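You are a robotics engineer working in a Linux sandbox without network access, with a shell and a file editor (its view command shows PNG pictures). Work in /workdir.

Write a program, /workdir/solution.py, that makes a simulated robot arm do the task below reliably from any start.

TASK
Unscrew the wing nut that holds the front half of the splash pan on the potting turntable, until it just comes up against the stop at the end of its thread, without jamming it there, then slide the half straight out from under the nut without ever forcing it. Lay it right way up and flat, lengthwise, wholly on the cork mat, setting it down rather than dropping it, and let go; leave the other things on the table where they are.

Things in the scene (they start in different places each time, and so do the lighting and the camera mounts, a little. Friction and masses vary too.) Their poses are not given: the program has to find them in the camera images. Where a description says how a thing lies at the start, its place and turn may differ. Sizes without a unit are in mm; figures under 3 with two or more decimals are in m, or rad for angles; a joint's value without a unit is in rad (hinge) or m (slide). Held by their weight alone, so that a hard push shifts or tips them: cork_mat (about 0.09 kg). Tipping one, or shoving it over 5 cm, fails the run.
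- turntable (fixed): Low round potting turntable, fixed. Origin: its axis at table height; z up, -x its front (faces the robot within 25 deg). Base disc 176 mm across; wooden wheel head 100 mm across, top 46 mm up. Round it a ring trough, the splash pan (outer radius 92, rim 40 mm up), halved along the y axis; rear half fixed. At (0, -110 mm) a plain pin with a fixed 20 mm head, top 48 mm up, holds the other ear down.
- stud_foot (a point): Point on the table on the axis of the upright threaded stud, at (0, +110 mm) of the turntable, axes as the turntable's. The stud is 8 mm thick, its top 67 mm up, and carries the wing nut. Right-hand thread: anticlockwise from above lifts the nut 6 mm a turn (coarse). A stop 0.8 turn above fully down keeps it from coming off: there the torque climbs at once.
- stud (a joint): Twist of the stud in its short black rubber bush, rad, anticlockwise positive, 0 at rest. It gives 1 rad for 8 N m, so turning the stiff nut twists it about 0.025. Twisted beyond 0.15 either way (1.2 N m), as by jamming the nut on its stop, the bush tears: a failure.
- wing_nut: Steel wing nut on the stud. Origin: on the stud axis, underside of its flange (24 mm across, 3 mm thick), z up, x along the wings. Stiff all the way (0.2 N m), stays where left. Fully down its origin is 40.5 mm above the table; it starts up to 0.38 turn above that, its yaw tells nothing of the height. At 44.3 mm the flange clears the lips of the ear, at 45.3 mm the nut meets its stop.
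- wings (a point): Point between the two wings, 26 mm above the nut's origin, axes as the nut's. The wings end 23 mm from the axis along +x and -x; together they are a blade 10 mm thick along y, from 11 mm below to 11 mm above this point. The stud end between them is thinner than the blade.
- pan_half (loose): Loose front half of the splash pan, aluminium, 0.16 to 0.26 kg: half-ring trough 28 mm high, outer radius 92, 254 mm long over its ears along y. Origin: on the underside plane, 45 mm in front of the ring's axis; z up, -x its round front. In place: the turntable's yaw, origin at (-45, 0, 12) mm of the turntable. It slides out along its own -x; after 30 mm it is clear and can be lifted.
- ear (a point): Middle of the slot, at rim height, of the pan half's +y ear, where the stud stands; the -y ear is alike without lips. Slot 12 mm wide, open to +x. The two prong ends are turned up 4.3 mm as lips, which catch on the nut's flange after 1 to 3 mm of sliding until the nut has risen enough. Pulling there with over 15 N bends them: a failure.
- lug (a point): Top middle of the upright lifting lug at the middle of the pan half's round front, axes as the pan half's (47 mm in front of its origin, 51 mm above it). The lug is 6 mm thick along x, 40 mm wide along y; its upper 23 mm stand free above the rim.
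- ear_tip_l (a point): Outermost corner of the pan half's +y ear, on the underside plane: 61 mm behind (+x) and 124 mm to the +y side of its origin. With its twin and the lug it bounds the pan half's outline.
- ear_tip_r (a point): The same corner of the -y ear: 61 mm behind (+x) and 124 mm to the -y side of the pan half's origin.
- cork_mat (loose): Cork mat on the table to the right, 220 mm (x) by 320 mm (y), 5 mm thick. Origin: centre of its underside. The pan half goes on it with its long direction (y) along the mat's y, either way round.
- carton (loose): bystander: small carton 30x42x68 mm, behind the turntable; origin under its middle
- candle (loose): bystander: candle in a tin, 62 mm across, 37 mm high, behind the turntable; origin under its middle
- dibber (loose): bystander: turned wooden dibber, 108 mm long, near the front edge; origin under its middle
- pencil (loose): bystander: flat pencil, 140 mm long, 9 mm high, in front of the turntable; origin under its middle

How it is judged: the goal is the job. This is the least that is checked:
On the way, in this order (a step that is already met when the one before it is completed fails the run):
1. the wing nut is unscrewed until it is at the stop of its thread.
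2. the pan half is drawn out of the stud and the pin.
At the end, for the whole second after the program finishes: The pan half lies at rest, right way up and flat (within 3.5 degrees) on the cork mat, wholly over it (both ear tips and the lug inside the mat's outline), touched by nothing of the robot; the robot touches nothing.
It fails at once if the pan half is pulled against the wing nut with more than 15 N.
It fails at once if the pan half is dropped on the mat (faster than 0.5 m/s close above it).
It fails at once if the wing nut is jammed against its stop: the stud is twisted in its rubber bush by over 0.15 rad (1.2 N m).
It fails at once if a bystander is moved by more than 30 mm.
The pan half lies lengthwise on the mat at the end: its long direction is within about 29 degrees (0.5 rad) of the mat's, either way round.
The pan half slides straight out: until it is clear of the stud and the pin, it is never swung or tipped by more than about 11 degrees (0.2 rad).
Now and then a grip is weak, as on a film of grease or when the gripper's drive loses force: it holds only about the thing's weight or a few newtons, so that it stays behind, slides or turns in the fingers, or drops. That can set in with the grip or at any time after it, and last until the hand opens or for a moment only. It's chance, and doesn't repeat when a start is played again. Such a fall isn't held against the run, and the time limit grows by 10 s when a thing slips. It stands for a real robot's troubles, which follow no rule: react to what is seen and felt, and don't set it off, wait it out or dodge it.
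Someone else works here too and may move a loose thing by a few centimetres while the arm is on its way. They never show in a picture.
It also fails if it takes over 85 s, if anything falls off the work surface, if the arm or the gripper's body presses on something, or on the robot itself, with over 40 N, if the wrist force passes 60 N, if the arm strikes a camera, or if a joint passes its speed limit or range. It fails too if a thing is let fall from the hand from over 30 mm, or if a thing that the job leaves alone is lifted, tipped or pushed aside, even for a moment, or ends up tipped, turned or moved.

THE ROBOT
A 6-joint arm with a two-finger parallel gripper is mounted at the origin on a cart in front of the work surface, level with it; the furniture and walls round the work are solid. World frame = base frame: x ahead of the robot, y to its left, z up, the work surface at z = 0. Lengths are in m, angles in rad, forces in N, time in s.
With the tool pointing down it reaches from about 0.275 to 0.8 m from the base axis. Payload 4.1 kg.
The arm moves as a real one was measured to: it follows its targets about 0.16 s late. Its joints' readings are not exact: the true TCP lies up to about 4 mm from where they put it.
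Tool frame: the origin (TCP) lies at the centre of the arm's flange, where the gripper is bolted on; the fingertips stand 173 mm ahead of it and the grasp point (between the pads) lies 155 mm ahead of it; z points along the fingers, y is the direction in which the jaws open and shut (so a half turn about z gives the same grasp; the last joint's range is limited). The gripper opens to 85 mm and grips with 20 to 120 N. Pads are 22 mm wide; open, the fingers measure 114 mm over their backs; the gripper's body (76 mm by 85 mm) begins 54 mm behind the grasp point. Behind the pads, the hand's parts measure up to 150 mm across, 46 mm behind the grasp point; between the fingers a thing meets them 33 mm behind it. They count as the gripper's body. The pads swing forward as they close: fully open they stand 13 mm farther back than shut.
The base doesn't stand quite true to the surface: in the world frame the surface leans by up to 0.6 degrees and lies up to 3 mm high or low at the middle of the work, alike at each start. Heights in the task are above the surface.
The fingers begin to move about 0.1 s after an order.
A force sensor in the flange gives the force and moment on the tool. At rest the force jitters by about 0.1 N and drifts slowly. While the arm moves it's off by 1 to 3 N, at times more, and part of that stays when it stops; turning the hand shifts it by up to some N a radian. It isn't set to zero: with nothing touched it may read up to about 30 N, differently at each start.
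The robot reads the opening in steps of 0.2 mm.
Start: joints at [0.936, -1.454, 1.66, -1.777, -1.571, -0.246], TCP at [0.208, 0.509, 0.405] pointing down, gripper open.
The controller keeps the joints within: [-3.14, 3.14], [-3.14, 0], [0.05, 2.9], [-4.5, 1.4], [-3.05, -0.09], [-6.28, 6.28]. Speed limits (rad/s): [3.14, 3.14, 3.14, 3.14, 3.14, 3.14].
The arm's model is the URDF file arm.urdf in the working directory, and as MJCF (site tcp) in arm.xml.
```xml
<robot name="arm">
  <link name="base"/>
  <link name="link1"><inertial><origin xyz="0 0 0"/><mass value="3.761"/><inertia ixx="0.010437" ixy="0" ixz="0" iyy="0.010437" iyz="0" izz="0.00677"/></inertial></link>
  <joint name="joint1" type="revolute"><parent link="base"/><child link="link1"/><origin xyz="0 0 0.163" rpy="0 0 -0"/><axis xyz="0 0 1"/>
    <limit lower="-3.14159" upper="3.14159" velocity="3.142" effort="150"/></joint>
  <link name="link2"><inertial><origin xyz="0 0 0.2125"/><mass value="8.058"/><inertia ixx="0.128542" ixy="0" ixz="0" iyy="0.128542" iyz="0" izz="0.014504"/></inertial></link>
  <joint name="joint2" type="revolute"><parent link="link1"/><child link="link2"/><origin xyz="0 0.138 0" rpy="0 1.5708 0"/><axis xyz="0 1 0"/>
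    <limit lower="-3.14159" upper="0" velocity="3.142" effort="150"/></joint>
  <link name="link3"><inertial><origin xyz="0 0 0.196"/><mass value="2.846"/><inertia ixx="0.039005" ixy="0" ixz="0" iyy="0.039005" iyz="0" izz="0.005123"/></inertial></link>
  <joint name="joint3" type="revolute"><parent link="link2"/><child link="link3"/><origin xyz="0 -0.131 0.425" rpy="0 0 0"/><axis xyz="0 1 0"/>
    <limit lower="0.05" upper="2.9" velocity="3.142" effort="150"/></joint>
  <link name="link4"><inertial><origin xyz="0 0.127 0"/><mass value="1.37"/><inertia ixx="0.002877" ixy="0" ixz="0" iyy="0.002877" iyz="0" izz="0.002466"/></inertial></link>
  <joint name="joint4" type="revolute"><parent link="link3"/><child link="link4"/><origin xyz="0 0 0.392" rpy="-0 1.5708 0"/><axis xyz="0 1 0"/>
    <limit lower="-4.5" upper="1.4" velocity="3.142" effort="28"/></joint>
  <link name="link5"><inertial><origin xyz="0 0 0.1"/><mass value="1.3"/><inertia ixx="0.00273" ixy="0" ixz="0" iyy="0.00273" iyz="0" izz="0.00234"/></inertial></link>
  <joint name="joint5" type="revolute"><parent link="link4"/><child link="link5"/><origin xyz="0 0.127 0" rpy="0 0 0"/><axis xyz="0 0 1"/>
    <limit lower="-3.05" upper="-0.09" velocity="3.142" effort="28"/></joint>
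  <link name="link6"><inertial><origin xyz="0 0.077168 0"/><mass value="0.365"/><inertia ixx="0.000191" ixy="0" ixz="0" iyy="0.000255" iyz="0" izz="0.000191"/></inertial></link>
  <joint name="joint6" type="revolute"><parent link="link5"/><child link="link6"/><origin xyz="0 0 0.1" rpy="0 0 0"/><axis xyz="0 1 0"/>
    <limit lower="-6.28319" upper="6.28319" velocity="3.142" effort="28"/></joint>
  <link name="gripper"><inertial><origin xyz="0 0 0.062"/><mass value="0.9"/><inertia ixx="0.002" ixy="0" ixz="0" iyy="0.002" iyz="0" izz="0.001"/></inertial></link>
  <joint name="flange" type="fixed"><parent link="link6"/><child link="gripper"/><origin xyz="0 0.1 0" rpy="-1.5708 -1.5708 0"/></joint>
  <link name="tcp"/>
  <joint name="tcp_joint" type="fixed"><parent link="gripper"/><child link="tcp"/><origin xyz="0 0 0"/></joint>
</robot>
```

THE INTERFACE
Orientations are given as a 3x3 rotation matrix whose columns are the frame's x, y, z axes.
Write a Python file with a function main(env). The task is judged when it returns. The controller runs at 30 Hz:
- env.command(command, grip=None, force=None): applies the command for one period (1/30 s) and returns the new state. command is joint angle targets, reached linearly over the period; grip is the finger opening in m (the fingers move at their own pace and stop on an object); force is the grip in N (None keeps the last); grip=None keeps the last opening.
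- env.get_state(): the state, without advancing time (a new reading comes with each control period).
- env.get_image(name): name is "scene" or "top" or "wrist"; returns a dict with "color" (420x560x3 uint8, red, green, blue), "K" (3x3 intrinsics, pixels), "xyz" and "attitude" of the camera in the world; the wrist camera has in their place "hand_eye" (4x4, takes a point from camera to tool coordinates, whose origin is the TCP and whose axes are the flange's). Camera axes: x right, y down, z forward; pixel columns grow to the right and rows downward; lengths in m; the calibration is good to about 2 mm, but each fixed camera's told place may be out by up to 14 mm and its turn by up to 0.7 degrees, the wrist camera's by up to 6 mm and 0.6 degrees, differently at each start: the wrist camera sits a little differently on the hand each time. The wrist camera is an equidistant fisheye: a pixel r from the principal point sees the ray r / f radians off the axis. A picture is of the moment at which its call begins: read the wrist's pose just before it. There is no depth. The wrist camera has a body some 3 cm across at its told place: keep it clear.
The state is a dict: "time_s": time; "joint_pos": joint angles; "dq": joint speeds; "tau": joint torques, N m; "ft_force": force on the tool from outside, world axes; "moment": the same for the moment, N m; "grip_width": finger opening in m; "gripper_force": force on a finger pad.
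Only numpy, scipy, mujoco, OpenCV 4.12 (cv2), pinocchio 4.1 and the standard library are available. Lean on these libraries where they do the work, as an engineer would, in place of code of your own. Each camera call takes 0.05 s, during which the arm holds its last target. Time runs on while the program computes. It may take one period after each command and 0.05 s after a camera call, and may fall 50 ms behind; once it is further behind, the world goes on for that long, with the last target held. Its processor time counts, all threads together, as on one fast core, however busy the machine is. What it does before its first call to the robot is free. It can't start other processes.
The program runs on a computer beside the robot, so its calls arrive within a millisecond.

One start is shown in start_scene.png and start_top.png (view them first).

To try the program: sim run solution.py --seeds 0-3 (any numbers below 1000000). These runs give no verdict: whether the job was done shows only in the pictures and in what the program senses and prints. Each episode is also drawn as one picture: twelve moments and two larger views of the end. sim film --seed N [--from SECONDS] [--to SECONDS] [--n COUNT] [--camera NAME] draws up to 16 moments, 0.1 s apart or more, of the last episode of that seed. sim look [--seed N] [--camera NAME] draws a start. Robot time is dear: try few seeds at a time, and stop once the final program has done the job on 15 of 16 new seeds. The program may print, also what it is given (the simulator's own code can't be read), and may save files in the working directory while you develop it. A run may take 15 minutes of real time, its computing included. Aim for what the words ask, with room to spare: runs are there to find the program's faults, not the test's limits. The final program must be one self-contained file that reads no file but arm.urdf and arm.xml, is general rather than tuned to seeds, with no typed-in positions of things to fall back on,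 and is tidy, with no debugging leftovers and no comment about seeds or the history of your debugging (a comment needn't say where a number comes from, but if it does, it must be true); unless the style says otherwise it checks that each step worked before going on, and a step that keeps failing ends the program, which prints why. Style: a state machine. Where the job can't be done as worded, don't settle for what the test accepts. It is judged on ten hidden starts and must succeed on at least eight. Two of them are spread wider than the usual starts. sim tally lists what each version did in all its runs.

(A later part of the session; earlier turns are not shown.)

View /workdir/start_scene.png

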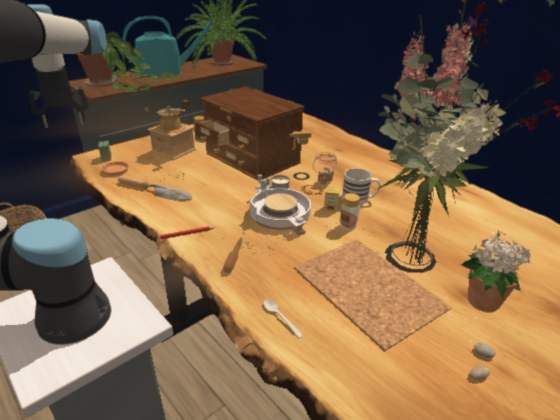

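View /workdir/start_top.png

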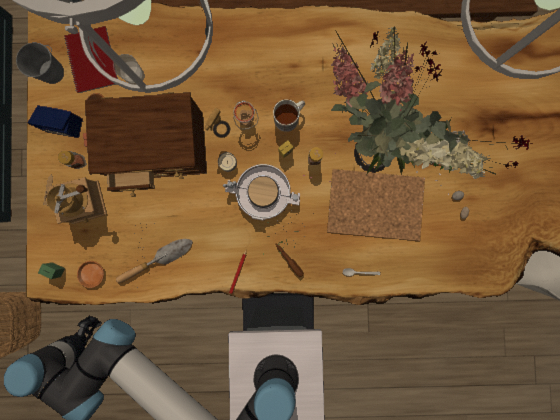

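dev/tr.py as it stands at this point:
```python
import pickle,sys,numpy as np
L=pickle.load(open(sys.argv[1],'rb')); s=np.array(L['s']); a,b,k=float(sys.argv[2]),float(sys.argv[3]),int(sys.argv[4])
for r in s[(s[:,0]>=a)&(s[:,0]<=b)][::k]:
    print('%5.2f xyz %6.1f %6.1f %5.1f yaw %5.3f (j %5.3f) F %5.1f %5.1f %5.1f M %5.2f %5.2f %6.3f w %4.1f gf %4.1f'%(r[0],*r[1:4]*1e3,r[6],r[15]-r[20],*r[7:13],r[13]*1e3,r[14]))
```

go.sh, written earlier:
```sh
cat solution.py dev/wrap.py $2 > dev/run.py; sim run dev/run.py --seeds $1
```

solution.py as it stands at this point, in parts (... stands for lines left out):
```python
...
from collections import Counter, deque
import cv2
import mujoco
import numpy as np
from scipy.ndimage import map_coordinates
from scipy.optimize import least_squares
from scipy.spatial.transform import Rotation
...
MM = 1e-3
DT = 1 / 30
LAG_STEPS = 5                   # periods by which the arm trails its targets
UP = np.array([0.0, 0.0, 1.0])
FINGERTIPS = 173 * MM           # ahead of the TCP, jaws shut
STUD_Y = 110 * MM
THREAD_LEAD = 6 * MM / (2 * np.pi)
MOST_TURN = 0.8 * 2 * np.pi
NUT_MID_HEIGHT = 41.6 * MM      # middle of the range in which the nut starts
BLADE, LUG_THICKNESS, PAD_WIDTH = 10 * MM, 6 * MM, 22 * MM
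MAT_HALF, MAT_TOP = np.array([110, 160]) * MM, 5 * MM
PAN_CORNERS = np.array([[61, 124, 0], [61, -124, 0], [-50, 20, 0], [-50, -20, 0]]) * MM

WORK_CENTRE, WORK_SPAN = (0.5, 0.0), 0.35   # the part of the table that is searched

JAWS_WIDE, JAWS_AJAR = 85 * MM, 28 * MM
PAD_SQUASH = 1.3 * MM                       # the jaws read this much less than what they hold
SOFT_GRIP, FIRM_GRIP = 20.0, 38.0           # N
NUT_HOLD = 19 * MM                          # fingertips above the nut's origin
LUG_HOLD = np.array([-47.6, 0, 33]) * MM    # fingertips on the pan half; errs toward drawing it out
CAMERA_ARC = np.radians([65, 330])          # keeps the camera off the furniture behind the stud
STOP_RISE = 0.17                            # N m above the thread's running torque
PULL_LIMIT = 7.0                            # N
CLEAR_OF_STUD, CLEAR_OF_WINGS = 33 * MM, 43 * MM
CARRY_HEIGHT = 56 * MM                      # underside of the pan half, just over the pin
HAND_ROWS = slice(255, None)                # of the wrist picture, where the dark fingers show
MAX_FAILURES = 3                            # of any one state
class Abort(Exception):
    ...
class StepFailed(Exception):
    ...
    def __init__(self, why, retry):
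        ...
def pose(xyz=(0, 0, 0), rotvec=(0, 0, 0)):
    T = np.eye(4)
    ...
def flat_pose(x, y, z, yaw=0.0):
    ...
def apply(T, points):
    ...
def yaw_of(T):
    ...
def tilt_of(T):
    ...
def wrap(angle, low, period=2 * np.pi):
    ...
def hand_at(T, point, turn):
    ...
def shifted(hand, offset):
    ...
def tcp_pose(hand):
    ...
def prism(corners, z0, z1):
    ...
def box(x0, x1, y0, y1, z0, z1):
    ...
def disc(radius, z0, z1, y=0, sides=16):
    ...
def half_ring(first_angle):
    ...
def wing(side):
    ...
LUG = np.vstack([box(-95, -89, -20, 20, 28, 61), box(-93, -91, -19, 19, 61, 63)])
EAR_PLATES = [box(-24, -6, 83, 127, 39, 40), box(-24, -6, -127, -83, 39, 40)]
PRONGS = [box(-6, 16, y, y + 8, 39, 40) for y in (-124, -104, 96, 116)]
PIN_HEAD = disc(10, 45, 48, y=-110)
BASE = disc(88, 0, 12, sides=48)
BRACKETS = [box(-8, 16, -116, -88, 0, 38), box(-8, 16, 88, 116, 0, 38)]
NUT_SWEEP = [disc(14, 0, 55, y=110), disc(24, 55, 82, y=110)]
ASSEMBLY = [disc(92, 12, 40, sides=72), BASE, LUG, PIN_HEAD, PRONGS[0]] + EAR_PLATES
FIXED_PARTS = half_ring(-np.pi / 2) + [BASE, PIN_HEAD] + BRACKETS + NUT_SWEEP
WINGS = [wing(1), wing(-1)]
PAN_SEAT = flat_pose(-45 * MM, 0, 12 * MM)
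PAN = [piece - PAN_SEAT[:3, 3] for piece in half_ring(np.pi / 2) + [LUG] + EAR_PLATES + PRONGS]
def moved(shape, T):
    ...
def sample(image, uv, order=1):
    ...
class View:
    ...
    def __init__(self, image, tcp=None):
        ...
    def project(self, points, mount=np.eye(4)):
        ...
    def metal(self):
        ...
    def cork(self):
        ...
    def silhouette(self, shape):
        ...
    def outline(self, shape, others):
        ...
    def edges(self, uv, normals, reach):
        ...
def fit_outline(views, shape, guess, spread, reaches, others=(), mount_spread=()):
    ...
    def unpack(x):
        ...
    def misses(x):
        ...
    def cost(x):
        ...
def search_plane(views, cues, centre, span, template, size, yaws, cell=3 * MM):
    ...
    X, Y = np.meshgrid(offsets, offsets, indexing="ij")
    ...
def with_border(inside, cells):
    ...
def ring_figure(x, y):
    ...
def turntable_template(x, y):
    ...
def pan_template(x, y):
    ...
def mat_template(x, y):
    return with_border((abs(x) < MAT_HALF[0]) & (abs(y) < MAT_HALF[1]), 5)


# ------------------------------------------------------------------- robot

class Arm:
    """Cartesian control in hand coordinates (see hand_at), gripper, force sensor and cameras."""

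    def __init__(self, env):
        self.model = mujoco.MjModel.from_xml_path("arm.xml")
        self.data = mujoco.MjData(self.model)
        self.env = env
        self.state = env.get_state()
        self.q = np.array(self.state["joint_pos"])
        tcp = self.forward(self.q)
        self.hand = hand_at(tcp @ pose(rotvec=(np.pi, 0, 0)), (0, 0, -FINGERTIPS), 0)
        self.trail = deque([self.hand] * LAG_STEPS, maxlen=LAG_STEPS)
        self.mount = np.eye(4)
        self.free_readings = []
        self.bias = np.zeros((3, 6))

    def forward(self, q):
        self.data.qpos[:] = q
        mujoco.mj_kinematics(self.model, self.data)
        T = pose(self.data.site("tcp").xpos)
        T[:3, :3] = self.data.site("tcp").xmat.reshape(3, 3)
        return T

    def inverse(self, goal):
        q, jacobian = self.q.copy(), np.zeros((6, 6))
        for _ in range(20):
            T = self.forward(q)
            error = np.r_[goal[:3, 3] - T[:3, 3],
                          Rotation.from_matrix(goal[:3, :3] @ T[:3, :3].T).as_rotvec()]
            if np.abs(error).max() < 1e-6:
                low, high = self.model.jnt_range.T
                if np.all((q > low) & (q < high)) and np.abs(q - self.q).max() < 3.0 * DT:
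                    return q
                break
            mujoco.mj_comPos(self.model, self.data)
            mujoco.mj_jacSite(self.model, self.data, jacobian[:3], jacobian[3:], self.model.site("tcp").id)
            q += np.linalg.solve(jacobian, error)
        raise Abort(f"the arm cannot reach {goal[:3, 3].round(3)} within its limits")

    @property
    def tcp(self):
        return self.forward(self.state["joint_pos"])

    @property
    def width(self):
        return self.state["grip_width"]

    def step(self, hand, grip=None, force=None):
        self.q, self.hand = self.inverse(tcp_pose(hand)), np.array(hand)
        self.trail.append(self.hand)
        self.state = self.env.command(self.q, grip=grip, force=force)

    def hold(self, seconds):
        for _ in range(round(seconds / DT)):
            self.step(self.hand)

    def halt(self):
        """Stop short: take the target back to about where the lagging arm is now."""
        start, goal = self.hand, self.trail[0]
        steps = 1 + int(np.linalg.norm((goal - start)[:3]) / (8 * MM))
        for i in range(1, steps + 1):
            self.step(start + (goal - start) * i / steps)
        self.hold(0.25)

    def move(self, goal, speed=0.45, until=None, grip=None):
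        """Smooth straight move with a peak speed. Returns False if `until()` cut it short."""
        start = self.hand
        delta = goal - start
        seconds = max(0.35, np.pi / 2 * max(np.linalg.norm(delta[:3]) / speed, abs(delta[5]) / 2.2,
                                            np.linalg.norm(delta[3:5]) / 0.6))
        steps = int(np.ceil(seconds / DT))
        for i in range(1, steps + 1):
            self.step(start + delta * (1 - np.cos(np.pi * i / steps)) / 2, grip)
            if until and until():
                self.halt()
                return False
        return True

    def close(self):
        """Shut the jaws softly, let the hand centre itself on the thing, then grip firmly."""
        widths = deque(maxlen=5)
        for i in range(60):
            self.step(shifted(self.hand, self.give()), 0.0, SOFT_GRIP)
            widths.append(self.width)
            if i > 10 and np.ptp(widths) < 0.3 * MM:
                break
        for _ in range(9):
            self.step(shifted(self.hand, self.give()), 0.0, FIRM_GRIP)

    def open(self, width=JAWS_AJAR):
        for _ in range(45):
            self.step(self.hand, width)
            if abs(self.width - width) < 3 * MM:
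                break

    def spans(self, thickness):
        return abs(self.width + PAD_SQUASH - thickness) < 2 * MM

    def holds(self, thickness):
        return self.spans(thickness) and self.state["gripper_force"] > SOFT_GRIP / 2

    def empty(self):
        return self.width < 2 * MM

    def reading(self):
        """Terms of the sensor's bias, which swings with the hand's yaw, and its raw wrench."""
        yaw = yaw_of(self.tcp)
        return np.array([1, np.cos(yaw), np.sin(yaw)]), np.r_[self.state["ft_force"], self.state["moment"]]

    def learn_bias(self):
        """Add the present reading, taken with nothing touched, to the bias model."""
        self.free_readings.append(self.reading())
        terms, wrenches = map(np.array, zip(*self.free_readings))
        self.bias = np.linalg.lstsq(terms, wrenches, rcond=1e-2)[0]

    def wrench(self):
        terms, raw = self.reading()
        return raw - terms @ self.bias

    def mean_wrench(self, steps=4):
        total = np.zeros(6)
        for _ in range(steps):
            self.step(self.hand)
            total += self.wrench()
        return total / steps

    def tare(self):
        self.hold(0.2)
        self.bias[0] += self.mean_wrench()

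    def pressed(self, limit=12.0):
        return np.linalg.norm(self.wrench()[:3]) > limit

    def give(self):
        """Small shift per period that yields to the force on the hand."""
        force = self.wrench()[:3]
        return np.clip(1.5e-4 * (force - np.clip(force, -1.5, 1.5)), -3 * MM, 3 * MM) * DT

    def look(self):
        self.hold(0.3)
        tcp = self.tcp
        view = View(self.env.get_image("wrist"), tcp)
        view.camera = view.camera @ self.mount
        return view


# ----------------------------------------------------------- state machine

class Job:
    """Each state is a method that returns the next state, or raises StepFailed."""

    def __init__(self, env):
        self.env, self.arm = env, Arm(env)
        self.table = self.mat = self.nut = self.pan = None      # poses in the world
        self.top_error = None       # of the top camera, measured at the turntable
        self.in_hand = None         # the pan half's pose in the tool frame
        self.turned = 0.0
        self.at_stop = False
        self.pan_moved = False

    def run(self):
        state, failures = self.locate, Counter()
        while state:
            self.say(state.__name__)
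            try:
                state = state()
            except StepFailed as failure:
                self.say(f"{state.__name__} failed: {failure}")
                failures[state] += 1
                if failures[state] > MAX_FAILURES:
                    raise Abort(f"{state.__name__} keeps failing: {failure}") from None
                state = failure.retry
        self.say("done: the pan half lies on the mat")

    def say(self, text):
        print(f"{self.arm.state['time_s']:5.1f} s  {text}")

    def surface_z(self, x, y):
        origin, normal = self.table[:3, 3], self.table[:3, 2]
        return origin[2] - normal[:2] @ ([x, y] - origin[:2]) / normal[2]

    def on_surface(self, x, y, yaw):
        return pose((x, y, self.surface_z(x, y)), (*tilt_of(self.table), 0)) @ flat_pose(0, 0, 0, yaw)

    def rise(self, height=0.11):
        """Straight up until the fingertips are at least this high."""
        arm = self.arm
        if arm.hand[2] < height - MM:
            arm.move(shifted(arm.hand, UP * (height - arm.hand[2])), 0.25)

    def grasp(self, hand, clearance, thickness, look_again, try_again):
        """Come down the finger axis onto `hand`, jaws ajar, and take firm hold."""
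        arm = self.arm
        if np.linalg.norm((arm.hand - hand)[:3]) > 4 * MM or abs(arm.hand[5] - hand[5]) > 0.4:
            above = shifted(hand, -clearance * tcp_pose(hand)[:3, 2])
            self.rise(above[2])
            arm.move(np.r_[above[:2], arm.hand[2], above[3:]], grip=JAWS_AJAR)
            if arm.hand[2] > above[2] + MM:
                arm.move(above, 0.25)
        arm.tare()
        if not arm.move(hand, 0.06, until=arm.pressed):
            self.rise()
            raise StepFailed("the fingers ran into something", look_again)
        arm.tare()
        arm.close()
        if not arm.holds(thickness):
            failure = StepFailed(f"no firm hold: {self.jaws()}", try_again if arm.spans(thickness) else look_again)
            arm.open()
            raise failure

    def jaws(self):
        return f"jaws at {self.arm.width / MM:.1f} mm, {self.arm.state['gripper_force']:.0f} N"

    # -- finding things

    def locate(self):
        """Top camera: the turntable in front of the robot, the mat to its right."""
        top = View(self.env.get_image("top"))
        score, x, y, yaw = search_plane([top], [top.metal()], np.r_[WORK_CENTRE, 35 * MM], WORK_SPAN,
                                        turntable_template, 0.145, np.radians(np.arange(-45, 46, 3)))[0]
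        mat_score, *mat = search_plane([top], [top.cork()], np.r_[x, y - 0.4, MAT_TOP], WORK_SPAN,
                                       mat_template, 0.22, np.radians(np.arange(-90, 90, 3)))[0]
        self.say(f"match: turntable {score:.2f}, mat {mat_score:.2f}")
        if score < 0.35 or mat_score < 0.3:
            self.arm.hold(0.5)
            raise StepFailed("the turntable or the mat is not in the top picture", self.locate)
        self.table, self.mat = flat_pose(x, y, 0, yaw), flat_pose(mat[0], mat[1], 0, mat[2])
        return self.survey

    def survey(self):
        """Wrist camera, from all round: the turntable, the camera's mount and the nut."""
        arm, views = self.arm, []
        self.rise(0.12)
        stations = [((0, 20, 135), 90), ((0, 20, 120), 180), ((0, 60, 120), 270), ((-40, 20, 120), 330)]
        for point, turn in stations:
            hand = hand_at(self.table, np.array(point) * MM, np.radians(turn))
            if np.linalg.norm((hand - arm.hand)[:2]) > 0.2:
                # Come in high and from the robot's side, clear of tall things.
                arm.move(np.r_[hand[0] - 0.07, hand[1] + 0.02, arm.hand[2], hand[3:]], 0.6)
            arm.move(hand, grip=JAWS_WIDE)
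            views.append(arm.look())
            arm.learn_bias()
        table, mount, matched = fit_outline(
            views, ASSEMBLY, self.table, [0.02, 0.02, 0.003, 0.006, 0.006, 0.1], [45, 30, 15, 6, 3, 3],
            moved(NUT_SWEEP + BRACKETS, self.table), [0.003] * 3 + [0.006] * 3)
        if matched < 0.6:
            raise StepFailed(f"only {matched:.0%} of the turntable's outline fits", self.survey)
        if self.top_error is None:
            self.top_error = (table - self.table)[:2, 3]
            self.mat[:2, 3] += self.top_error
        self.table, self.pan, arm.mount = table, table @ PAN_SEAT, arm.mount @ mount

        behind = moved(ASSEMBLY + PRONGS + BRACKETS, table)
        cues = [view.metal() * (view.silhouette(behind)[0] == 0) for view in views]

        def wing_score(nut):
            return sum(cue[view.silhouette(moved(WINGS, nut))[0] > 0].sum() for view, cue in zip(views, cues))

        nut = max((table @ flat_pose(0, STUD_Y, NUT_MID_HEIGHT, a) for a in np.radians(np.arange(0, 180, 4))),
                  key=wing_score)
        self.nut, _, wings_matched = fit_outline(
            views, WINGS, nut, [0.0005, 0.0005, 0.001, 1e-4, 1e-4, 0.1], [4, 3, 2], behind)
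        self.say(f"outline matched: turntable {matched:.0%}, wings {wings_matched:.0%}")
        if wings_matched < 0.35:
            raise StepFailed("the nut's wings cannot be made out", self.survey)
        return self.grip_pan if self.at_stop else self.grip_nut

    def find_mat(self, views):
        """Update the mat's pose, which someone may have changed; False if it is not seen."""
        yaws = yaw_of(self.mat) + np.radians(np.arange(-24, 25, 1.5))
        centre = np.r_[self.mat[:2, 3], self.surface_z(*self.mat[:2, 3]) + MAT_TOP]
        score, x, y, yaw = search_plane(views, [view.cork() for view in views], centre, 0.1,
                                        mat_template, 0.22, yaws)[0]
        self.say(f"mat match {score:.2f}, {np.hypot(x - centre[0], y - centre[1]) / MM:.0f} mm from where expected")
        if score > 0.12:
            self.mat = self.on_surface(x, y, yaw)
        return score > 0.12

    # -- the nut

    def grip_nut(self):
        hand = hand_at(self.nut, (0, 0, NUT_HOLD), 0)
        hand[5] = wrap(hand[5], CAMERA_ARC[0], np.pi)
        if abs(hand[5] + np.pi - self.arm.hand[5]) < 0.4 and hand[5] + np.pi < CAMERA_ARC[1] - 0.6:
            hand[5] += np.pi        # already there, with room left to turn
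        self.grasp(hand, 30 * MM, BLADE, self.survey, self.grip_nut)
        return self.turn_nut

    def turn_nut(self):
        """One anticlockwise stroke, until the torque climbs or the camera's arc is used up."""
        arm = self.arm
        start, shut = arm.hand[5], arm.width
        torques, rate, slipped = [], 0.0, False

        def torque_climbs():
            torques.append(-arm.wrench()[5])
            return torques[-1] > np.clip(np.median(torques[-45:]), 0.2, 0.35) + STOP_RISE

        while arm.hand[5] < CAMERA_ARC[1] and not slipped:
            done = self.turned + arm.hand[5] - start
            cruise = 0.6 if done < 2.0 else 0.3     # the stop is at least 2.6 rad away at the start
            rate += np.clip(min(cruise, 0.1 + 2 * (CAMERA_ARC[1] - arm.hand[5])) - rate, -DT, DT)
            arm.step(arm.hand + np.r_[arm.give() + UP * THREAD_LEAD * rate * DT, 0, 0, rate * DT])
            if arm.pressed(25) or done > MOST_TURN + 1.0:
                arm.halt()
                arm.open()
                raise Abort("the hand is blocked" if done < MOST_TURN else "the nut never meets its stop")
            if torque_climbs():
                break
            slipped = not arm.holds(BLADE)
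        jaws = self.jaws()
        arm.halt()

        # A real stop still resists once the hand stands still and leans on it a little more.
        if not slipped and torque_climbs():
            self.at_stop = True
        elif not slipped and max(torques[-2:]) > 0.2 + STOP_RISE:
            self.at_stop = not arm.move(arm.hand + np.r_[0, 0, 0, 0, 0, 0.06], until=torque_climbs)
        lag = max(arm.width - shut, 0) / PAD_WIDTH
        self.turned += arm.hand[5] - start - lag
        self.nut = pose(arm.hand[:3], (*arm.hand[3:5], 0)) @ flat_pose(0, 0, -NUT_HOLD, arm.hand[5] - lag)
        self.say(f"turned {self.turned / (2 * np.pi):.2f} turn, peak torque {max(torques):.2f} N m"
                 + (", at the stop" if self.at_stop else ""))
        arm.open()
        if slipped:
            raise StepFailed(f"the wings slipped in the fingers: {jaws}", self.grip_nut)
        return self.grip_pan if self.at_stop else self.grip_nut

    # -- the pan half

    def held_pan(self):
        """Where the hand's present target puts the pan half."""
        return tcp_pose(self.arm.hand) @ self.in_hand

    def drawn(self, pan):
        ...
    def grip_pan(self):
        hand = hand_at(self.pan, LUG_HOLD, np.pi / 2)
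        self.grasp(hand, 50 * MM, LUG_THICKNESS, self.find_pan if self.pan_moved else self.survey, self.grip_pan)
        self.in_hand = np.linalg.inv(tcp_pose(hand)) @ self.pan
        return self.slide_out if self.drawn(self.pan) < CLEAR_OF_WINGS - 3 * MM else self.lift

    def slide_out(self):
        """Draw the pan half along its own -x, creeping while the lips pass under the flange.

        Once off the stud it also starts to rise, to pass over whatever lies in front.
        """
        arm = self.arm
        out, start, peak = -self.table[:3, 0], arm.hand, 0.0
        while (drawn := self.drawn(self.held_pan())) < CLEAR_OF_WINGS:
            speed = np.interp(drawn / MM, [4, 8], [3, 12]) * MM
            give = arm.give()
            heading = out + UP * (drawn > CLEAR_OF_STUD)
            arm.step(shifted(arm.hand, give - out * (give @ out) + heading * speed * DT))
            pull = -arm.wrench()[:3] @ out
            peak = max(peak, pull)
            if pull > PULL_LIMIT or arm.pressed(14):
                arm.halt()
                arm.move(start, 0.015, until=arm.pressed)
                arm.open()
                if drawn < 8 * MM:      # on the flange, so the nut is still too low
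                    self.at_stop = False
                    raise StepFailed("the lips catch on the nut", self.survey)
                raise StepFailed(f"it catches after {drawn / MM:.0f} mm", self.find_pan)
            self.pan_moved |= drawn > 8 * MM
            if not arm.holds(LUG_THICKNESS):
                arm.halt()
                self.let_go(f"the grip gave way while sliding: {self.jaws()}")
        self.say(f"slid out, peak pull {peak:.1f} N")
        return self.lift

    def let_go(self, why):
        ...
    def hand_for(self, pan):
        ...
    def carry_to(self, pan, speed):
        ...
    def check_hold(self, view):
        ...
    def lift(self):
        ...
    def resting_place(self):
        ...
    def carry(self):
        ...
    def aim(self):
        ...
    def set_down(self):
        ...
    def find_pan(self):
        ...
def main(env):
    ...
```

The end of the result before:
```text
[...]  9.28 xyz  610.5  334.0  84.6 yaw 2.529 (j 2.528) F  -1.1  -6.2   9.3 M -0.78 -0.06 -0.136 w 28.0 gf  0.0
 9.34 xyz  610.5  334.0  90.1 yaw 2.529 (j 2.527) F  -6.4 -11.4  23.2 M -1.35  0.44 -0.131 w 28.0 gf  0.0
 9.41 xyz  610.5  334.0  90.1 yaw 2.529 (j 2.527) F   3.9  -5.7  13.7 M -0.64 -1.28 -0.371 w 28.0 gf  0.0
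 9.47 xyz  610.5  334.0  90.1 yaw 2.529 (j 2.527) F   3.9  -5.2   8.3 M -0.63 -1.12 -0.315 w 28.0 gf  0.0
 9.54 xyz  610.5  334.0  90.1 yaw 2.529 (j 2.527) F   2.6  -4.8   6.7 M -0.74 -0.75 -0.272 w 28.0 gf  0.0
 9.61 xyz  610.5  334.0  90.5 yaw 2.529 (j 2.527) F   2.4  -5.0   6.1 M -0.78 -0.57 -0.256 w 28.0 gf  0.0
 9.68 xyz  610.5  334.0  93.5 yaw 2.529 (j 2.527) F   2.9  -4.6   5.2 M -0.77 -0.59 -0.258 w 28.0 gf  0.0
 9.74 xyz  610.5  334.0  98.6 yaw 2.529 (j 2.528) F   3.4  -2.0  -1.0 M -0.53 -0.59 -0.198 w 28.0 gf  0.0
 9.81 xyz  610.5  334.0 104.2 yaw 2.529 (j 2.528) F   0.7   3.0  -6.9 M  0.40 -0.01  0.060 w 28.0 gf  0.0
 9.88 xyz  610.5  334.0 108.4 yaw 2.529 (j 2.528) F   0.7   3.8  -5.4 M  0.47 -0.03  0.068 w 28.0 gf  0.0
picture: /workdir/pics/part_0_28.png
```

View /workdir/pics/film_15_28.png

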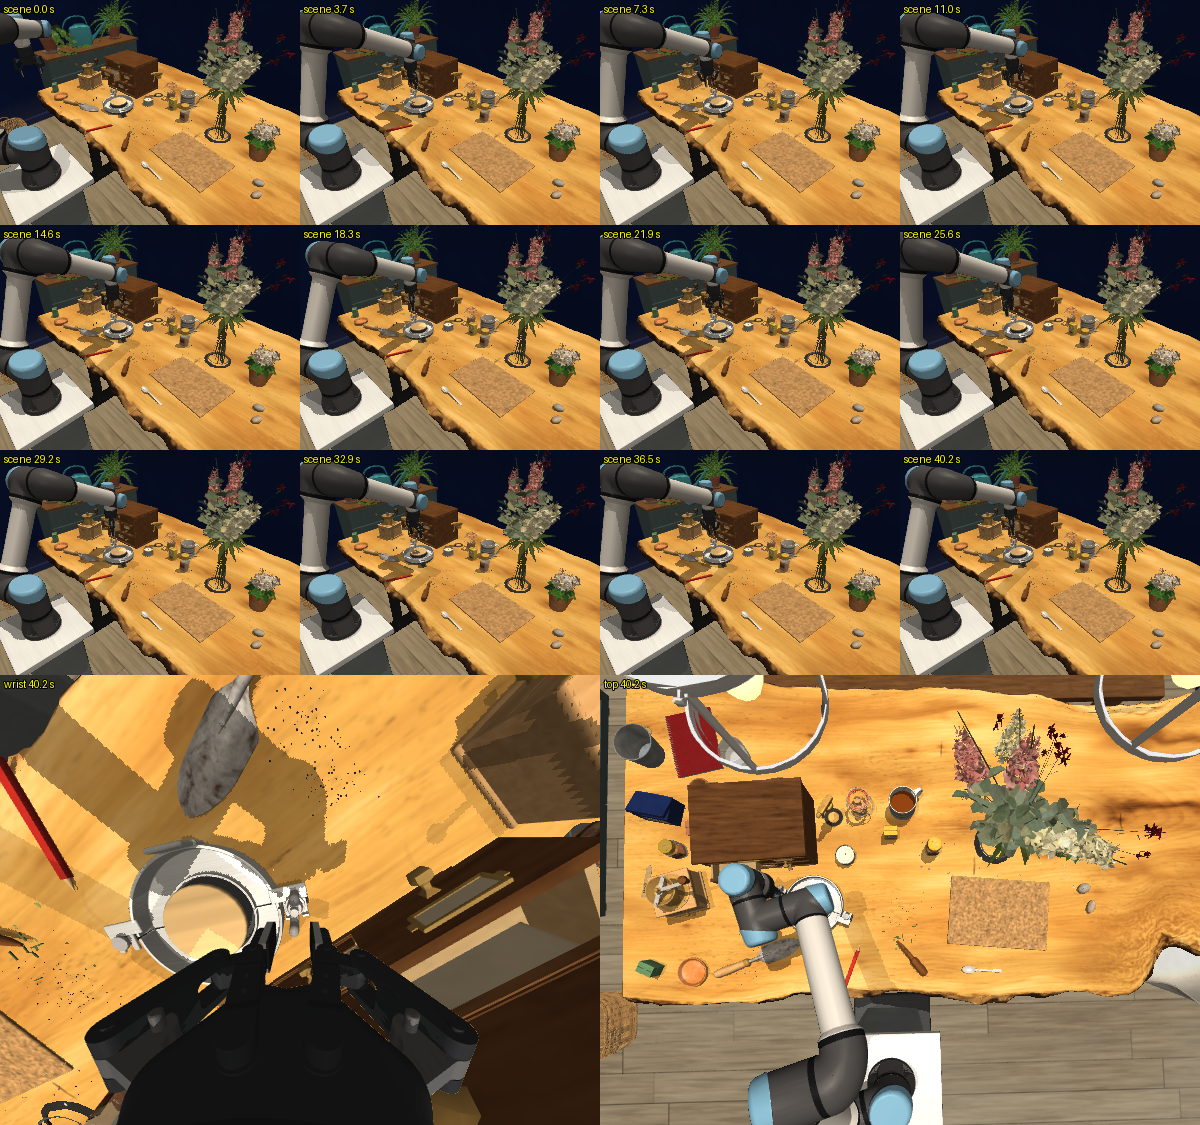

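```bash
cd /workdir; python3 - <<'E'
s=open('solution.py').read()
def rep(a,b):
    global s
    assert s.count(a)==1,a
    s=s.replace(a,b)
def between(a,b,new):
    global s
    i=s.index(a); j=s.index(b,i); s=s[:i]+new+s[j:]
rep("NUT_HOLD = 19 * MM                          # fingertips above the nut's origin\n",
"NUT_HOLD, NUT_OVERLAP = 28 * MM, 8 * MM     # middle of the hold above the nut's origin; fingertips below it\nLEAN_STEP, MOST_LEAN = 0.14, 0.28           # rad, of the hand toward the robot where the nut is cramped\n")
rep("        self.at_stop = False\n        self.pan_moved","        self.lean = 0.0\n        self.at_stop = False\n        self.pan_moved")
rep("def pressed(self, limit=12.0)","def pressed(self, limit=7.0)")
rep("arm.move(start, 0.015, until=arm.pressed)","arm.move(start, 0.015, until=lambda: arm.pressed(14))")
between("    def spans(self","    def empty",'''    def spans(self, thickness, slant=0.0):
        """Whether the jaws stand as they should on a plate held up to `slant` out of true."""
        return -2 * MM < self.width + PAD_SQUASH - thickness < 2 * MM + slant * PAD_WIDTH

    def holds(self, thickness, slant=0.0):
        return self.spans(thickness, slant) and self.state["gripper_force"] > SOFT_GRIP / 2

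''')
between("    def grasp(self","    def jaws",'''    def approach(self, hand, clearance):
        """Come down the finger axis onto `hand`, jaws ajar. False if something is in the way."""
        arm = self.arm
        if np.linalg.norm((arm.hand - hand)[:3]) > 4 * MM or abs(arm.hand[5] - hand[5]) > 0.4:
            above = shifted(hand, -clearance * tcp_pose(hand)[:3, 2])
            self.rise(above[2])
            arm.move(np.r_[above[:2], arm.hand[2], above[3:]], grip=JAWS_AJAR)
            if arm.hand[2] > above[2] + 10 * MM:
                arm.move(above, 0.25)
        arm.tare()
        start = arm.hand
        if arm.move(hand, 0.06, until=arm.pressed):
            return True
        arm.move(start, 0.1)
        return False

    def take_hold(self, thickness, slant, look_again, try_again):
        arm = self.arm
        arm.tare()
        arm.close()
        if not arm.holds(thickness, slant):
            failure = StepFailed(f"no firm hold: {self.jaws()}",
                                 try_again if arm.spans(thickness, slant) else look_again)
            arm.open()
            raise failure

''')
between("    def grip_nut(self):","    # -- the pan half",'''    def lean_away(self, why):
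        """The hand's knuckles have met something behind the stud: go on with it leaning back."""
        if self.lean >= MOST_LEAN:
            raise Abort(f"{why}, and it can lean no further")
        self.lean += LEAN_STEP
        raise StepFailed(why, self.grip_nut)

    def grip_nut(self):
        centre = apply(self.nut, UP * NUT_HOLD)
        lean_axis = np.cross(centre, UP) / np.linalg.norm(centre[:2])
        hold = pose(centre, self.lean * lean_axis) @ pose(-self.nut[:3, 3]) @ self.nut
        hand = hand_at(hold, -UP * NUT_OVERLAP, 0)
        hand[5] = wrap(hand[5], CAMERA_ARC[0], np.pi)
        if abs(hand[5] + np.pi - self.arm.hand[5]) < 0.4 and hand[5] + np.pi < CAMERA_ARC[1] - 0.6:
            hand[5] += np.pi        # already there, with room left to turn
        if not self.approach(hand, 50 * MM):
            self.lean_away("the hand has no room over the nut")
        self.take_hold(BLADE, self.lean, self.survey, self.grip_nut)
        return self.turn_nut

    def turn_nut(self):
        """One anticlockwise stroke, until the torque climbs or the camera's arc is used up."""
        arm = self.arm
        start, axis = arm.hand[5], tcp_pose(arm.hand)[:3, 2]
        torques, moments = [], deque(maxlen=8)

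        def feel():
            """What, if anything, ends the stroke."""
            moments.append(arm.wrench()[3:])
            torques.append(moments[-1] @ axis)
            running = np.clip(np.median(torques[-45:]), 0.2, 0.35 + self.lean)
            sideways = np.linalg.norm(np.cross(moments[-1] - moments[0], axis))
            if arm.pressed(18) or sideways > 0.6 + 4 * self.lean:
                return "knock"
            if torques[-1] > running + STOP_RISE + self.lean / 2:
                return "knock" if sideways > 0.35 + 4 * self.lean else "stop"
            return None if arm.holds(BLADE, self.lean) else "slip"

        rate, event = 0.0, None
        while arm.hand[5] < CAMERA_ARC[1] and not event:
            done = self.turned + arm.hand[5] - start
            if done > MOST_TURN + 1.0:
                arm.open()
                raise Abort("the nut turns on and on without meeting its stop")
            cruise = 0.6 if done < 2.0 else 0.3     # the stop is at least 2.6 rad away at the start
            rate += np.clip(min(cruise, 0.1 + 2 * (CAMERA_ARC[1] - arm.hand[5])) - rate, -DT, DT)
            arm.step(arm.hand + np.r_[arm.give() + UP * THREAD_LEAD * rate * DT, 0, 0, rate * DT])
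            event = feel()
        jaws = self.jaws()
        arm.halt()
        if event == "stop":
            # A real stop still resists when the hand has stood still and leans on it afresh.
            moments.clear()
            self.at_stop = feel() == "stop" or not arm.move(arm.hand + np.r_[0, 0, 0, 0, 0, 0.06],
                                                            until=lambda: feel() == "stop")
        lost = max(arm.width + PAD_SQUASH - BLADE, 0) / PAD_WIDTH if event == "slip" else 0
        turn = arm.hand[5] - start - lost
        self.turned += turn
        self.nut = self.nut @ flat_pose(0, 0, turn * THREAD_LEAD, turn)
        self.say(f"turned {self.turned / (2 * np.pi):.2f} turn, torque up to {max(torques, default=0):.2f} N m"
                 + (", at the stop" if self.at_stop else ""))
        arm.open()
        if event == "slip":
            raise StepFailed(f"the wings slipped in the fingers: {jaws}", self.grip_nut)
        if event == "knock":
            self.rise()
            self.lean_away("the turning hand met something")
        return self.grip_pan if self.at_stop else self.grip_nut

''')
rep('''        self.grasp(hand, 50 * MM, LUG_THICKNESS, self.find_pan if self.pan_moved else self.survey, self.grip_pan)
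''','''        look_again = self.find_pan if self.pan_moved else self.survey
        if not self.approach(hand, 50 * MM):
            raise StepFailed("the fingers ran into something", look_again)
        self.take_hold(LUG_THICKNESS, 0, look_again, self.grip_pan)
''')
open('solution.py','w').write(s)
E
bash dev/go.sh 28,6
```

```text
seed 28: ran (25.02 s, 0.38 s of it while the program computed)
  peaks (forces smoothed over 0.04 s; joint_speed as a share of its limit): {'wrist_N': 18.86, 'joint_speed': 0.69}
  printed:
      0.0 s  locate
      0.0 s  match: turntable 0.70, mat 0.77
      0.0 s  survey
      6.0 s  outline matched: turntable 95%, wings 86%
      6.0 s  grip_nut
     10.3 s  grip_nut failed: the hand has no room over the nut
     10.3 s  grip_nut
     13.5 s  grip_nut failed: the hand has no room over the nut
     13.5 s  grip_nut
     16.7 s  turn_nut
     23.1 s  turned 0.44 turn, torque up to 0.70 N m
    stopped: the turning hand met something, and it can lean no further
    dev/log_569_231.pkl tilt [2.1 0.1] z -0.1
seed 6: ran (58.22 s, 0.72 s of it while the program computed)
  peaks (forces smoothed over 0.04 s; joint_speed as a share of its limit): {'wrist_N': 4.64, 'joint_speed': 0.72}
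  printed:
      0.0 s  locate
      0.0 s  match: turntable 0.73, mat 0.61
      0.0 s  survey
      6.2 s  outline matched: turntable 99%, wings 91%
      6.2 s  grip_nut
     10.4 s  turn_nut
     14.2 s  turned 0.26 turn, torque up to 0.22 N m
     14.4 s  grip_nut
     19.8 s  turn_nut
     30.4 s  turned 0.76 turn, torque up to 0.24 N m
     30.6 s  grip_nut
     36.0 s  turn_nut
     37.5 s  turned 0.81 turn, torque up to 0.44 N m, at the stop
     37.7 s  grip_pan
     41.8 s  slide_out
     46.7 s  slid out, peak pull 1.9 N
     46.7 s  lift
     47.5 s  in hand: matched 70%, off by 0.7 mm and 0.8 deg
     48.0 s  carry
     50.2 s  aim
     50.5 s  in hand: matched 90%, off by 0.8 mm and 0.9 deg
     50.5 s  mat match 0.30, 3 mm from where expected
     50.5 s  set_down
     51.4 s  in hand: matched 90%, off by 0.8 mm and 0.9 deg
     51.4 s  mat match 0.41, 3 mm from where expected
     53.8 s  touched down +3.0 mm from the expected height
     54.1 s  find_pan
     56.7 s  pan half matched 87%, leaning 0.7 deg
     56.7 s  mat match 0.65, 3 mm from where expected
     56.7 s  35 mm inside the mat's edge, turned 0 deg
     56.7 s  done: the pan half lies on the mat
    dev/log_569_180.pkl tilt [ 0.8 -0.9] z 3.0
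seed 6 drawn, picture: /workdir/pics/film_17_6.png
seed 28 drawn, picture: /workdir/pics/film_17_28.png
2 run
```

```bash
cd /workdir; python3 dev/tr.py dev/log_569_231.pkl 9.4 10.0 2; python3 dev/tr.py dev/log_569_231.pkl 12.2 13 2; python3 dev/tr.py dev/log_569_231.pkl 15 22.2 6; python3 dev/tr.py dev/log_569_231.pkl 22.2 23.4 1; sim film --seed 28 --from 12.6 --to 22.8 --n 4 --camera wrist
```

```text
 9.43 xyz  610.5  334.0  90.5 yaw 2.529 (j 2.529) F  -0.2   0.1   0.9 M  0.00  0.00  0.000 w 28.0 gf  0.0
 9.49 xyz  610.5  334.0  86.6 yaw 2.529 (j 2.529) F  -0.5  -0.2   1.1 M  0.02  0.00  0.007 w 28.0 gf  0.0
 9.56 xyz  610.5  334.0  92.5 yaw 2.529 (j 2.528) F  -1.1  -4.4   6.8 M -0.65 -0.05 -0.146 w 28.0 gf  0.0
 9.62 xyz  610.5  334.0  92.5 yaw 2.529 (j 2.527) F  -1.2 -12.0  18.7 M -1.73 -0.36 -0.368 w 28.0 gf  0.0
 9.69 xyz  610.5  334.0  92.5 yaw 2.529 (j 2.527) F   1.9  -5.3   5.3 M -1.07 -0.55 -0.301 w 28.0 gf  0.0
 9.76 xyz  610.5  334.0  92.5 yaw 2.529 (j 2.528) F   0.1  -4.1   3.0 M -0.89 -0.14 -0.167 w 28.0 gf  0.0
 9.82 xyz  610.5  334.0  92.5 yaw 2.529 (j 2.528) F  -0.8  -3.4   2.5 M -0.76 -0.03 -0.133 w 28.0 gf  0.0
 9.89 xyz  610.5  334.0  94.1 yaw 2.529 (j 2.528) F  -1.1  -3.4   2.6 M -0.72  0.00 -0.123 w 28.0 gf  0.0
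 9.96 xyz  610.5  334.0  98.5 yaw 2.529 (j 2.528) F  -0.4  -2.3   1.1 M -0.50 -0.14 -0.091 w 28.0 gf  0.0
12.22 xyz  611.2  334.4  66.5 yaw 2.529 (j 2.527) F  -0.2  -0.7   0.5 M  0.02 -0.01  0.014 w 28.0 gf  0.0
12.29 xyz  611.3  334.5  64.9 yaw 2.529 (j 2.527) F  -1.2   0.0   0.2 M  0.01 -0.02  0.017 w 28.0 gf  0.0
12.36 xyz  611.1  334.3  67.5 yaw 2.529 (j 2.526) F  -5.0  -5.9   5.2 M -0.73  0.52 -0.082 w 28.0 gf  0.0
12.43 xyz  611.1  334.3  67.5 yaw 2.529 (j 2.526) F  -6.3 -10.1   6.1 M -1.41  0.71 -0.265 w 28.0 gf  0.0
12.49 xyz  611.1  334.3  67.5 yaw 2.529 (j 2.526) F  -4.7  -6.8   0.9 M -1.07  0.75 -0.125 w 28.0 gf  0.0
12.56 xyz  611.1  334.3  67.5 yaw 2.529 (j 2.526) F  -4.8  -5.6   0.6 M -0.90  0.76 -0.064 w 28.0 gf  0.0
12.62 xyz  611.1  334.3  67.5 yaw 2.529 (j 2.526) F  -4.7  -5.5   0.5 M -0.87  0.72 -0.053 w 28.0 gf  0.0
12.69 xyz  611.0  334.3  68.3 yaw 2.529 (j 2.526) F  -4.8  -5.6   0.2 M -0.85  0.71 -0.054 w 28.0 gf  0.0
12.76 xyz  610.7  334.1  70.7 yaw 2.529 (j 2.526) F  -3.8  -4.5   0.1 M -0.72  0.55 -0.065 w 28.0 gf  0.0
12.82 xyz  610.3  333.9  74.6 yaw 2.529 (j 2.526) F  -1.4  -1.9  -0.0 M -0.21  0.13 -0.013 w 28.0 gf  0.0
12.89 xyz  609.7  333.6  79.7 yaw 2.529 (j 2.526) F   0.2  -0.4  -1.0 M  0.01 -0.02  0.011 w 28.0 gf  0.0
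12.96 xyz  609.1  333.2  85.6 yaw 2.529 (j 2.526) F  -0.5   0.4  -0.7 M -0.02 -0.01  0.008 w 28.0 gf  0.0
15.03 xyz  607.7  332.4  85.9 yaw 2.529 (j 2.520) F  -0.3  -0.7   0.1 M  0.03  0.01  0.007 w 28.0 gf  0.0
15.22 xyz  609.9  333.7  75.4 yaw 2.529 (j 2.520) F  -0.1  -0.9   0.3 M  0.03 -0.00  0.016 w 28.0 gf  0.0
15.43 xyz  611.6  334.6  67.5 yaw 2.529 (j 2.520) F  -0.4  -0.1   0.3 M -0.00 -0.01  0.014 w 28.0 gf  0.0
15.62 xyz  612.4  335.1  63.6 yaw 2.529 (j 2.520) F  -0.6  -1.1   0.8 M  0.04 -0.02  0.034 w 28.0 gf  0.0
15.82 xyz  612.5  335.1  63.4 yaw 2.529 (j 2.520) F  -0.4  -1.1  -0.1 M  0.02 -0.02  0.019 w 28.0 gf  0.0
16.02 xyz  612.5  335.1  63.4 yaw 2.529 (j 2.520) F  -0.0  -1.5  -0.3 M  0.02 -0.01  0.016 w 28.0 gf  0.0
16.23 xyz  612.5  335.1  63.4 yaw 2.529 (j 2.520) F  -0.2   0.1   0.0 M -0.00 -0.01 -0.000 w 14.7 gf  0.7
16.43 xyz  612.4  335.1  63.4 yaw 2.529 (j 2.520) F  -4.2  -3.1   3.4 M -1.11  1.14 -0.132 w 12.5 gf 21.7
16.62 xyz  612.3  335.0  63.5 yaw 2.529 (j 2.520) F  -5.1  -4.3   4.6 M -1.55  1.48 -0.193 w 11.2 gf 39.1
16.82 xyz  612.2  334.9  63.6 yaw 2.535 (j 2.520) F  -3.4  -3.6   2.9 M -1.42  1.16 -0.202 w 11.2 gf 38.5
17.02 xyz  612.2  334.9  63.7 yaw 2.579 (j 2.537) F  -3.6  -3.3   1.8 M -1.23  0.98 -0.215 w 11.2 gf 37.9
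17.23 xyz  612.1  334.8  63.8 yaw 2.662 (j 2.591) F  -2.5  -1.7   2.1 M -0.87  1.02 -0.271 w 11.2 gf 36.4
17.43 xyz  612.1  334.8  63.9 yaw 2.779 (j 2.683) F  -2.8  -1.4   1.8 M -0.57  1.18 -0.210 w 11.2 gf 34.4
17.62 xyz  612.0  334.8  64.0 yaw 2.899 (j 2.799) F  -3.8  -0.5   2.7 M -0.32  1.49 -0.156 w 10.8 gf 34.0
17.82 xyz  612.0  334.8  64.2 yaw 3.019 (j 2.919) F  -3.9  -1.5   3.8 M -0.24  1.69 -0.139 w 10.6 gf 34.5
18.02 xyz  611.9  334.8  64.4 yaw 3.139 (j 3.039) F  -4.3  -1.9   4.7 M -0.34  1.62 -0.158 w 10.0 gf 34.8
18.23 xyz  611.8  334.8  64.6 yaw 3.259 (j 3.159) F  -2.9  -1.3   2.9 M -0.34  1.33 -0.164 w  9.6 gf 35.3
18.43 xyz  611.8  334.8  64.7 yaw 3.379 (j 3.279) F  -1.8   0.3   1.7 M -0.24  0.97 -0.157 w  9.3 gf 35.4
18.62 xyz  611.8  334.8  64.8 yaw 3.499 (j 3.399) F   0.0   1.3   0.7 M -0.11  0.72 -0.161 w  8.9 gf 35.5
18.82 xyz  611.8  334.8  64.9 yaw 3.619 (j 3.519) F   1.0   1.1  -0.6 M  0.23  0.28 -0.123 w  8.7 gf 36.4
19.02 xyz  611.8  334.9  65.0 yaw 3.739 (j 3.639) F  -0.3   2.3  -0.8 M  0.69  0.63 -0.043 w  8.7 gf 36.7
19.23 xyz  611.8  334.9  65.2 yaw 3.859 (j 3.759) F  -0.8   4.0   1.6 M  1.11  0.86  0.029 w  8.7 gf 38.8
19.43 xyz  611.8  335.0  65.3 yaw 3.979 (j 3.879) F   0.7   3.3  -0.5 M  1.51  0.46  0.063 w  8.7 gf 41.6
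19.62 xyz  611.8  335.0  65.4 yaw 4.099 (j 3.999) F  -1.5   3.9   0.5 M  1.71  1.09  0.136 w  8.7 gf 46.3
19.82 xyz  611.8  335.1  65.5 yaw 4.219 (j 4.119) F  -3.3   4.4   2.2 M  1.86  1.59  0.177 w  8.7 gf 52.4
20.02 xyz  611.7  335.2  65.7 yaw 4.339 (j 4.239) F  -4.4   4.7   1.4 M  2.02  1.99  0.214 w  8.7 gf 58.9
20.23 xyz  611.6  335.3  65.8 yaw 4.459 (j 4.359) F  -5.2   4.4   2.9 M  2.18  2.42  0.262 w  8.7 gf 65.3
20.43 xyz  611.4  335.4  66.0 yaw 4.575 (j 4.479) F  -7.3   3.4   4.6 M  2.05  2.78  0.238 w  8.7 gf 69.7
20.62 xyz  611.2  335.4  66.1 yaw 4.659 (j 4.587) F  -7.0   2.8   4.6 M  2.08  3.07  0.262 w  8.7 gf 74.1
20.82 xyz  611.1  335.5  66.3 yaw 4.719 (j 4.663) F  -7.1   3.6   3.8 M  2.07  3.06  0.259 w  8.7 gf 74.1
21.02 xyz  610.9  335.5  66.4 yaw 4.779 (j 4.725) F  -6.9   3.5   4.2 M  1.92  3.06  0.224 w  8.7 gf 75.5
21.23 xyz  610.8  335.6  66.6 yaw 4.839 (j 4.785) F  -7.3   3.5   3.7 M  1.93  3.06  0.190 w  8.7 gf 76.6
21.43 xyz  610.6  335.6  66.8 yaw 4.899 (j 4.845) F  -6.7   1.2   2.5 M  0.67  2.62  0.045 w  8.7 gf 73.0
21.62 xyz  610.4  335.6  66.9 yaw 4.959 (j 4.905) F  -6.0   2.0   4.7 M  0.84  2.65  0.061 w  8.7 gf 72.9
21.82 xyz  610.2  335.6  67.1 yaw 5.019 (j 4.965) F  -6.8   1.0   4.5 M  0.76  2.65  0.027 w  8.7 gf 72.5
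22.02 xyz  610.1  335.6  67.2 yaw 5.079 (j 5.025) F  -6.6   1.4   4.5 M  0.66  2.69  0.001 w  8.7 gf 71.9
22.23 xyz  609.9  335.6  67.3 yaw 5.139 (j 5.085) F  -6.4   0.3   4.3 M  0.62  2.71 -0.012 w  8.7 gf 71.3
22.26 xyz  609.9  335.6  67.4 yaw 5.149 (j 5.095) F  -7.2   0.5   4.9 M  0.56  2.68 -0.035 w  8.7 gf 71.1
22.29 xyz  609.9  335.6  67.4 yaw 5.159 (j 5.105) F  -6.7   0.2   4.3 M  0.57  2.74 -0.015 w  8.7 gf 70.9
22.32 xyz  609.9  335.6  67.4 yaw 5.169 (j 5.115) F  -6.2   0.3   4.2 M  0.58  2.73 -0.018 w  8.7 gf 70.8
22.36 xyz  609.8  335.6  67.4 yaw 5.179 (j 5.125) F  -6.5  -0.2   4.6 M  0.44  2.73 -0.052 w  8.7 gf 70.6
22.39 xyz  609.8  335.6  67.5 yaw 5.189 (j 5.135) F  -6.9   0.1   4.4 M  0.53  2.73 -0.032 w  8.7 gf 70.5
22.43 xyz  609.8  335.6  67.5 yaw 5.199 (j 5.145) F  -7.4  -0.5   5.2 M  0.40  2.61 -0.094 w  8.7 gf 70.4
22.46 xyz  609.8  335.6  67.5 yaw 5.209 (j 5.155) F  -6.8   0.1   4.7 M  0.41  2.73 -0.069 w  8.7 gf 70.2
22.49 xyz  609.7  335.6  67.5 yaw 5.219 (j 5.165) F  -6.6  -0.3   5.0 M  0.37  2.73 -0.068 w  8.7 gf 70.1
22.52 xyz  609.7  335.6  67.6 yaw 5.229 (j 5.175) F  -6.9  -0.4   5.1 M  0.35  2.74 -0.076 w  8.7 gf 70.3
22.56 xyz  609.7  335.6  67.6 yaw 5.239 (j 5.185) F  -6.1   0.1   4.8 M  0.23  2.63 -0.111 w  8.7 gf 70.2
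22.59 xyz  609.7  335.6  67.6 yaw 5.249 (j 5.195) F  -5.6   0.2   4.3 M  0.27  2.68 -0.090 w  8.7 gf 70.0
22.62 xyz  609.6  335.6  67.6 yaw 5.259 (j 5.205) F  -6.8   0.0   4.2 M  0.28  2.67 -0.106 w  8.7 gf 69.8
22.66 xyz  609.6  335.6  67.7 yaw 5.269 (j 5.215) F  -7.0  -0.8   3.6 M  0.22  2.67 -0.134 w  8.7 gf 69.6
22.69 xyz  609.6  335.6  67.7 yaw 5.279 (j 5.225) F  -6.3  -0.5   3.6 M  0.25  2.66 -0.110 w  8.7 gf 69.4
22.73 xyz  609.6  335.6  67.7 yaw 5.289 (j 5.235) F  -6.4  -1.5   4.3 M  0.10  2.63 -0.141 w  8.7 gf 69.4
22.76 xyz  609.5  335.6  67.7 yaw 5.299 (j 5.245) F  -5.4  -0.9   4.0 M  0.01  2.55 -0.157 w  8.7 gf 69.4
22.79 xyz  609.5  335.6  67.7 yaw 5.309 (j 5.255) F  -5.4  -1.5   3.4 M  0.07  2.57 -0.152 w  8.7 gf 69.2
22.82 xyz  609.5  335.6  67.8 yaw 5.319 (j 5.265) F  -5.4  -1.3   4.0 M  0.04  2.59 -0.154 w  8.7 gf 70.0
22.86 xyz  609.6  335.6  67.7 yaw 5.279 (j 5.274) F  -4.2  -6.4   8.7 M -1.21  1.87 -0.506 w  8.7 gf 69.5
22.89 xyz  609.6  335.6  67.7 yaw 5.279 (j 5.282) F  -5.4  -3.2   5.5 M -0.54  2.50 -0.242 w  8.7 gf 69.3
22.93 xyz  609.6  335.6  67.7 yaw 5.279 (j 5.282) F  -5.0  -3.5   5.7 M -0.53  2.46 -0.234 w  8.7 gf 69.2
22.96 xyz  609.6  335.6  67.7 yaw 5.279 (j 5.280) F  -4.7  -3.4   5.7 M -0.54  2.46 -0.228 w  8.7 gf 69.3
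22.99 xyz  609.6  335.6  67.7 yaw 5.279 (j 5.277) F  -4.8  -3.8   5.8 M -0.54  2.47 -0.215 w  8.7 gf 69.3
23.02 xyz  609.6  335.6  67.7 yaw 5.279 (j 5.275) F  -5.1  -3.8   5.9 M -0.54  2.48 -0.209 w  8.7 gf 69.3
23.06 xyz  609.6  335.6  67.7 yaw 5.279 (j 5.274) F  -5.2  -3.6   5.6 M -0.56  2.48 -0.196 w  8.7 gf 69.4
23.09 xyz  609.6  335.6  67.7 yaw 5.279 (j 5.273) F  -5.2  -3.5   5.9 M -0.57  2.49 -0.192 w  8.7 gf 69.4
23.12 xyz  609.6  335.6  67.7 yaw 5.279 (j 5.272) F  -4.9  -3.3   5.9 M -0.58  2.48 -0.192 w  8.7 gf 69.4
23.16 xyz  609.6  335.6  67.7 yaw 5.279 (j 5.271) F  -5.3  -3.4   5.7 M -0.58  2.48 -0.183 w  8.7 gf 69.4
23.19 xyz  609.6  335.6  67.7 yaw 5.279 (j 5.271) F  -5.0  -3.5   5.8 M -0.57  2.48 -0.184 w  8.7 gf 69.4
23.23 xyz  609.6  335.6  67.7 yaw 5.279 (j 5.271) F  -5.5  -3.3   6.1 M -0.59  2.49 -0.184 w  8.7 gf 69.4
23.26 xyz  609.6  335.6  67.7 yaw 5.279 (j 5.270) F  -5.3  -3.2   5.7 M -0.59  2.48 -0.184 w 12.3 gf 22.6
23.29 xyz  609.6  335.6  67.7 yaw 5.279 (j 5.270) F   5.5  -1.7  -6.9 M -0.37 -0.69 -0.518 w 17.2 gf  0.0
23.32 xyz  609.6  335.6  67.7 yaw 5.279 (j 5.270) F   1.0   0.2   0.1 M  0.09 -0.02 -0.040 w 22.1 gf  0.0
23.36 xyz  609.6  335.6  67.7 yaw 5.279 (j 5.270) F   0.5  -0.1  -0.9 M  0.10  0.07 -0.029 w 26.8 gf  0.0
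23.39 xyz  609.6  335.6  68.5 yaw 5.279 (j 5.270) F   0.4  -0.2  -0.7 M  0.09  0.08 -0.026 w 28.0 gf  0.0
picture: /workdir/pics/part_1_28.png
```

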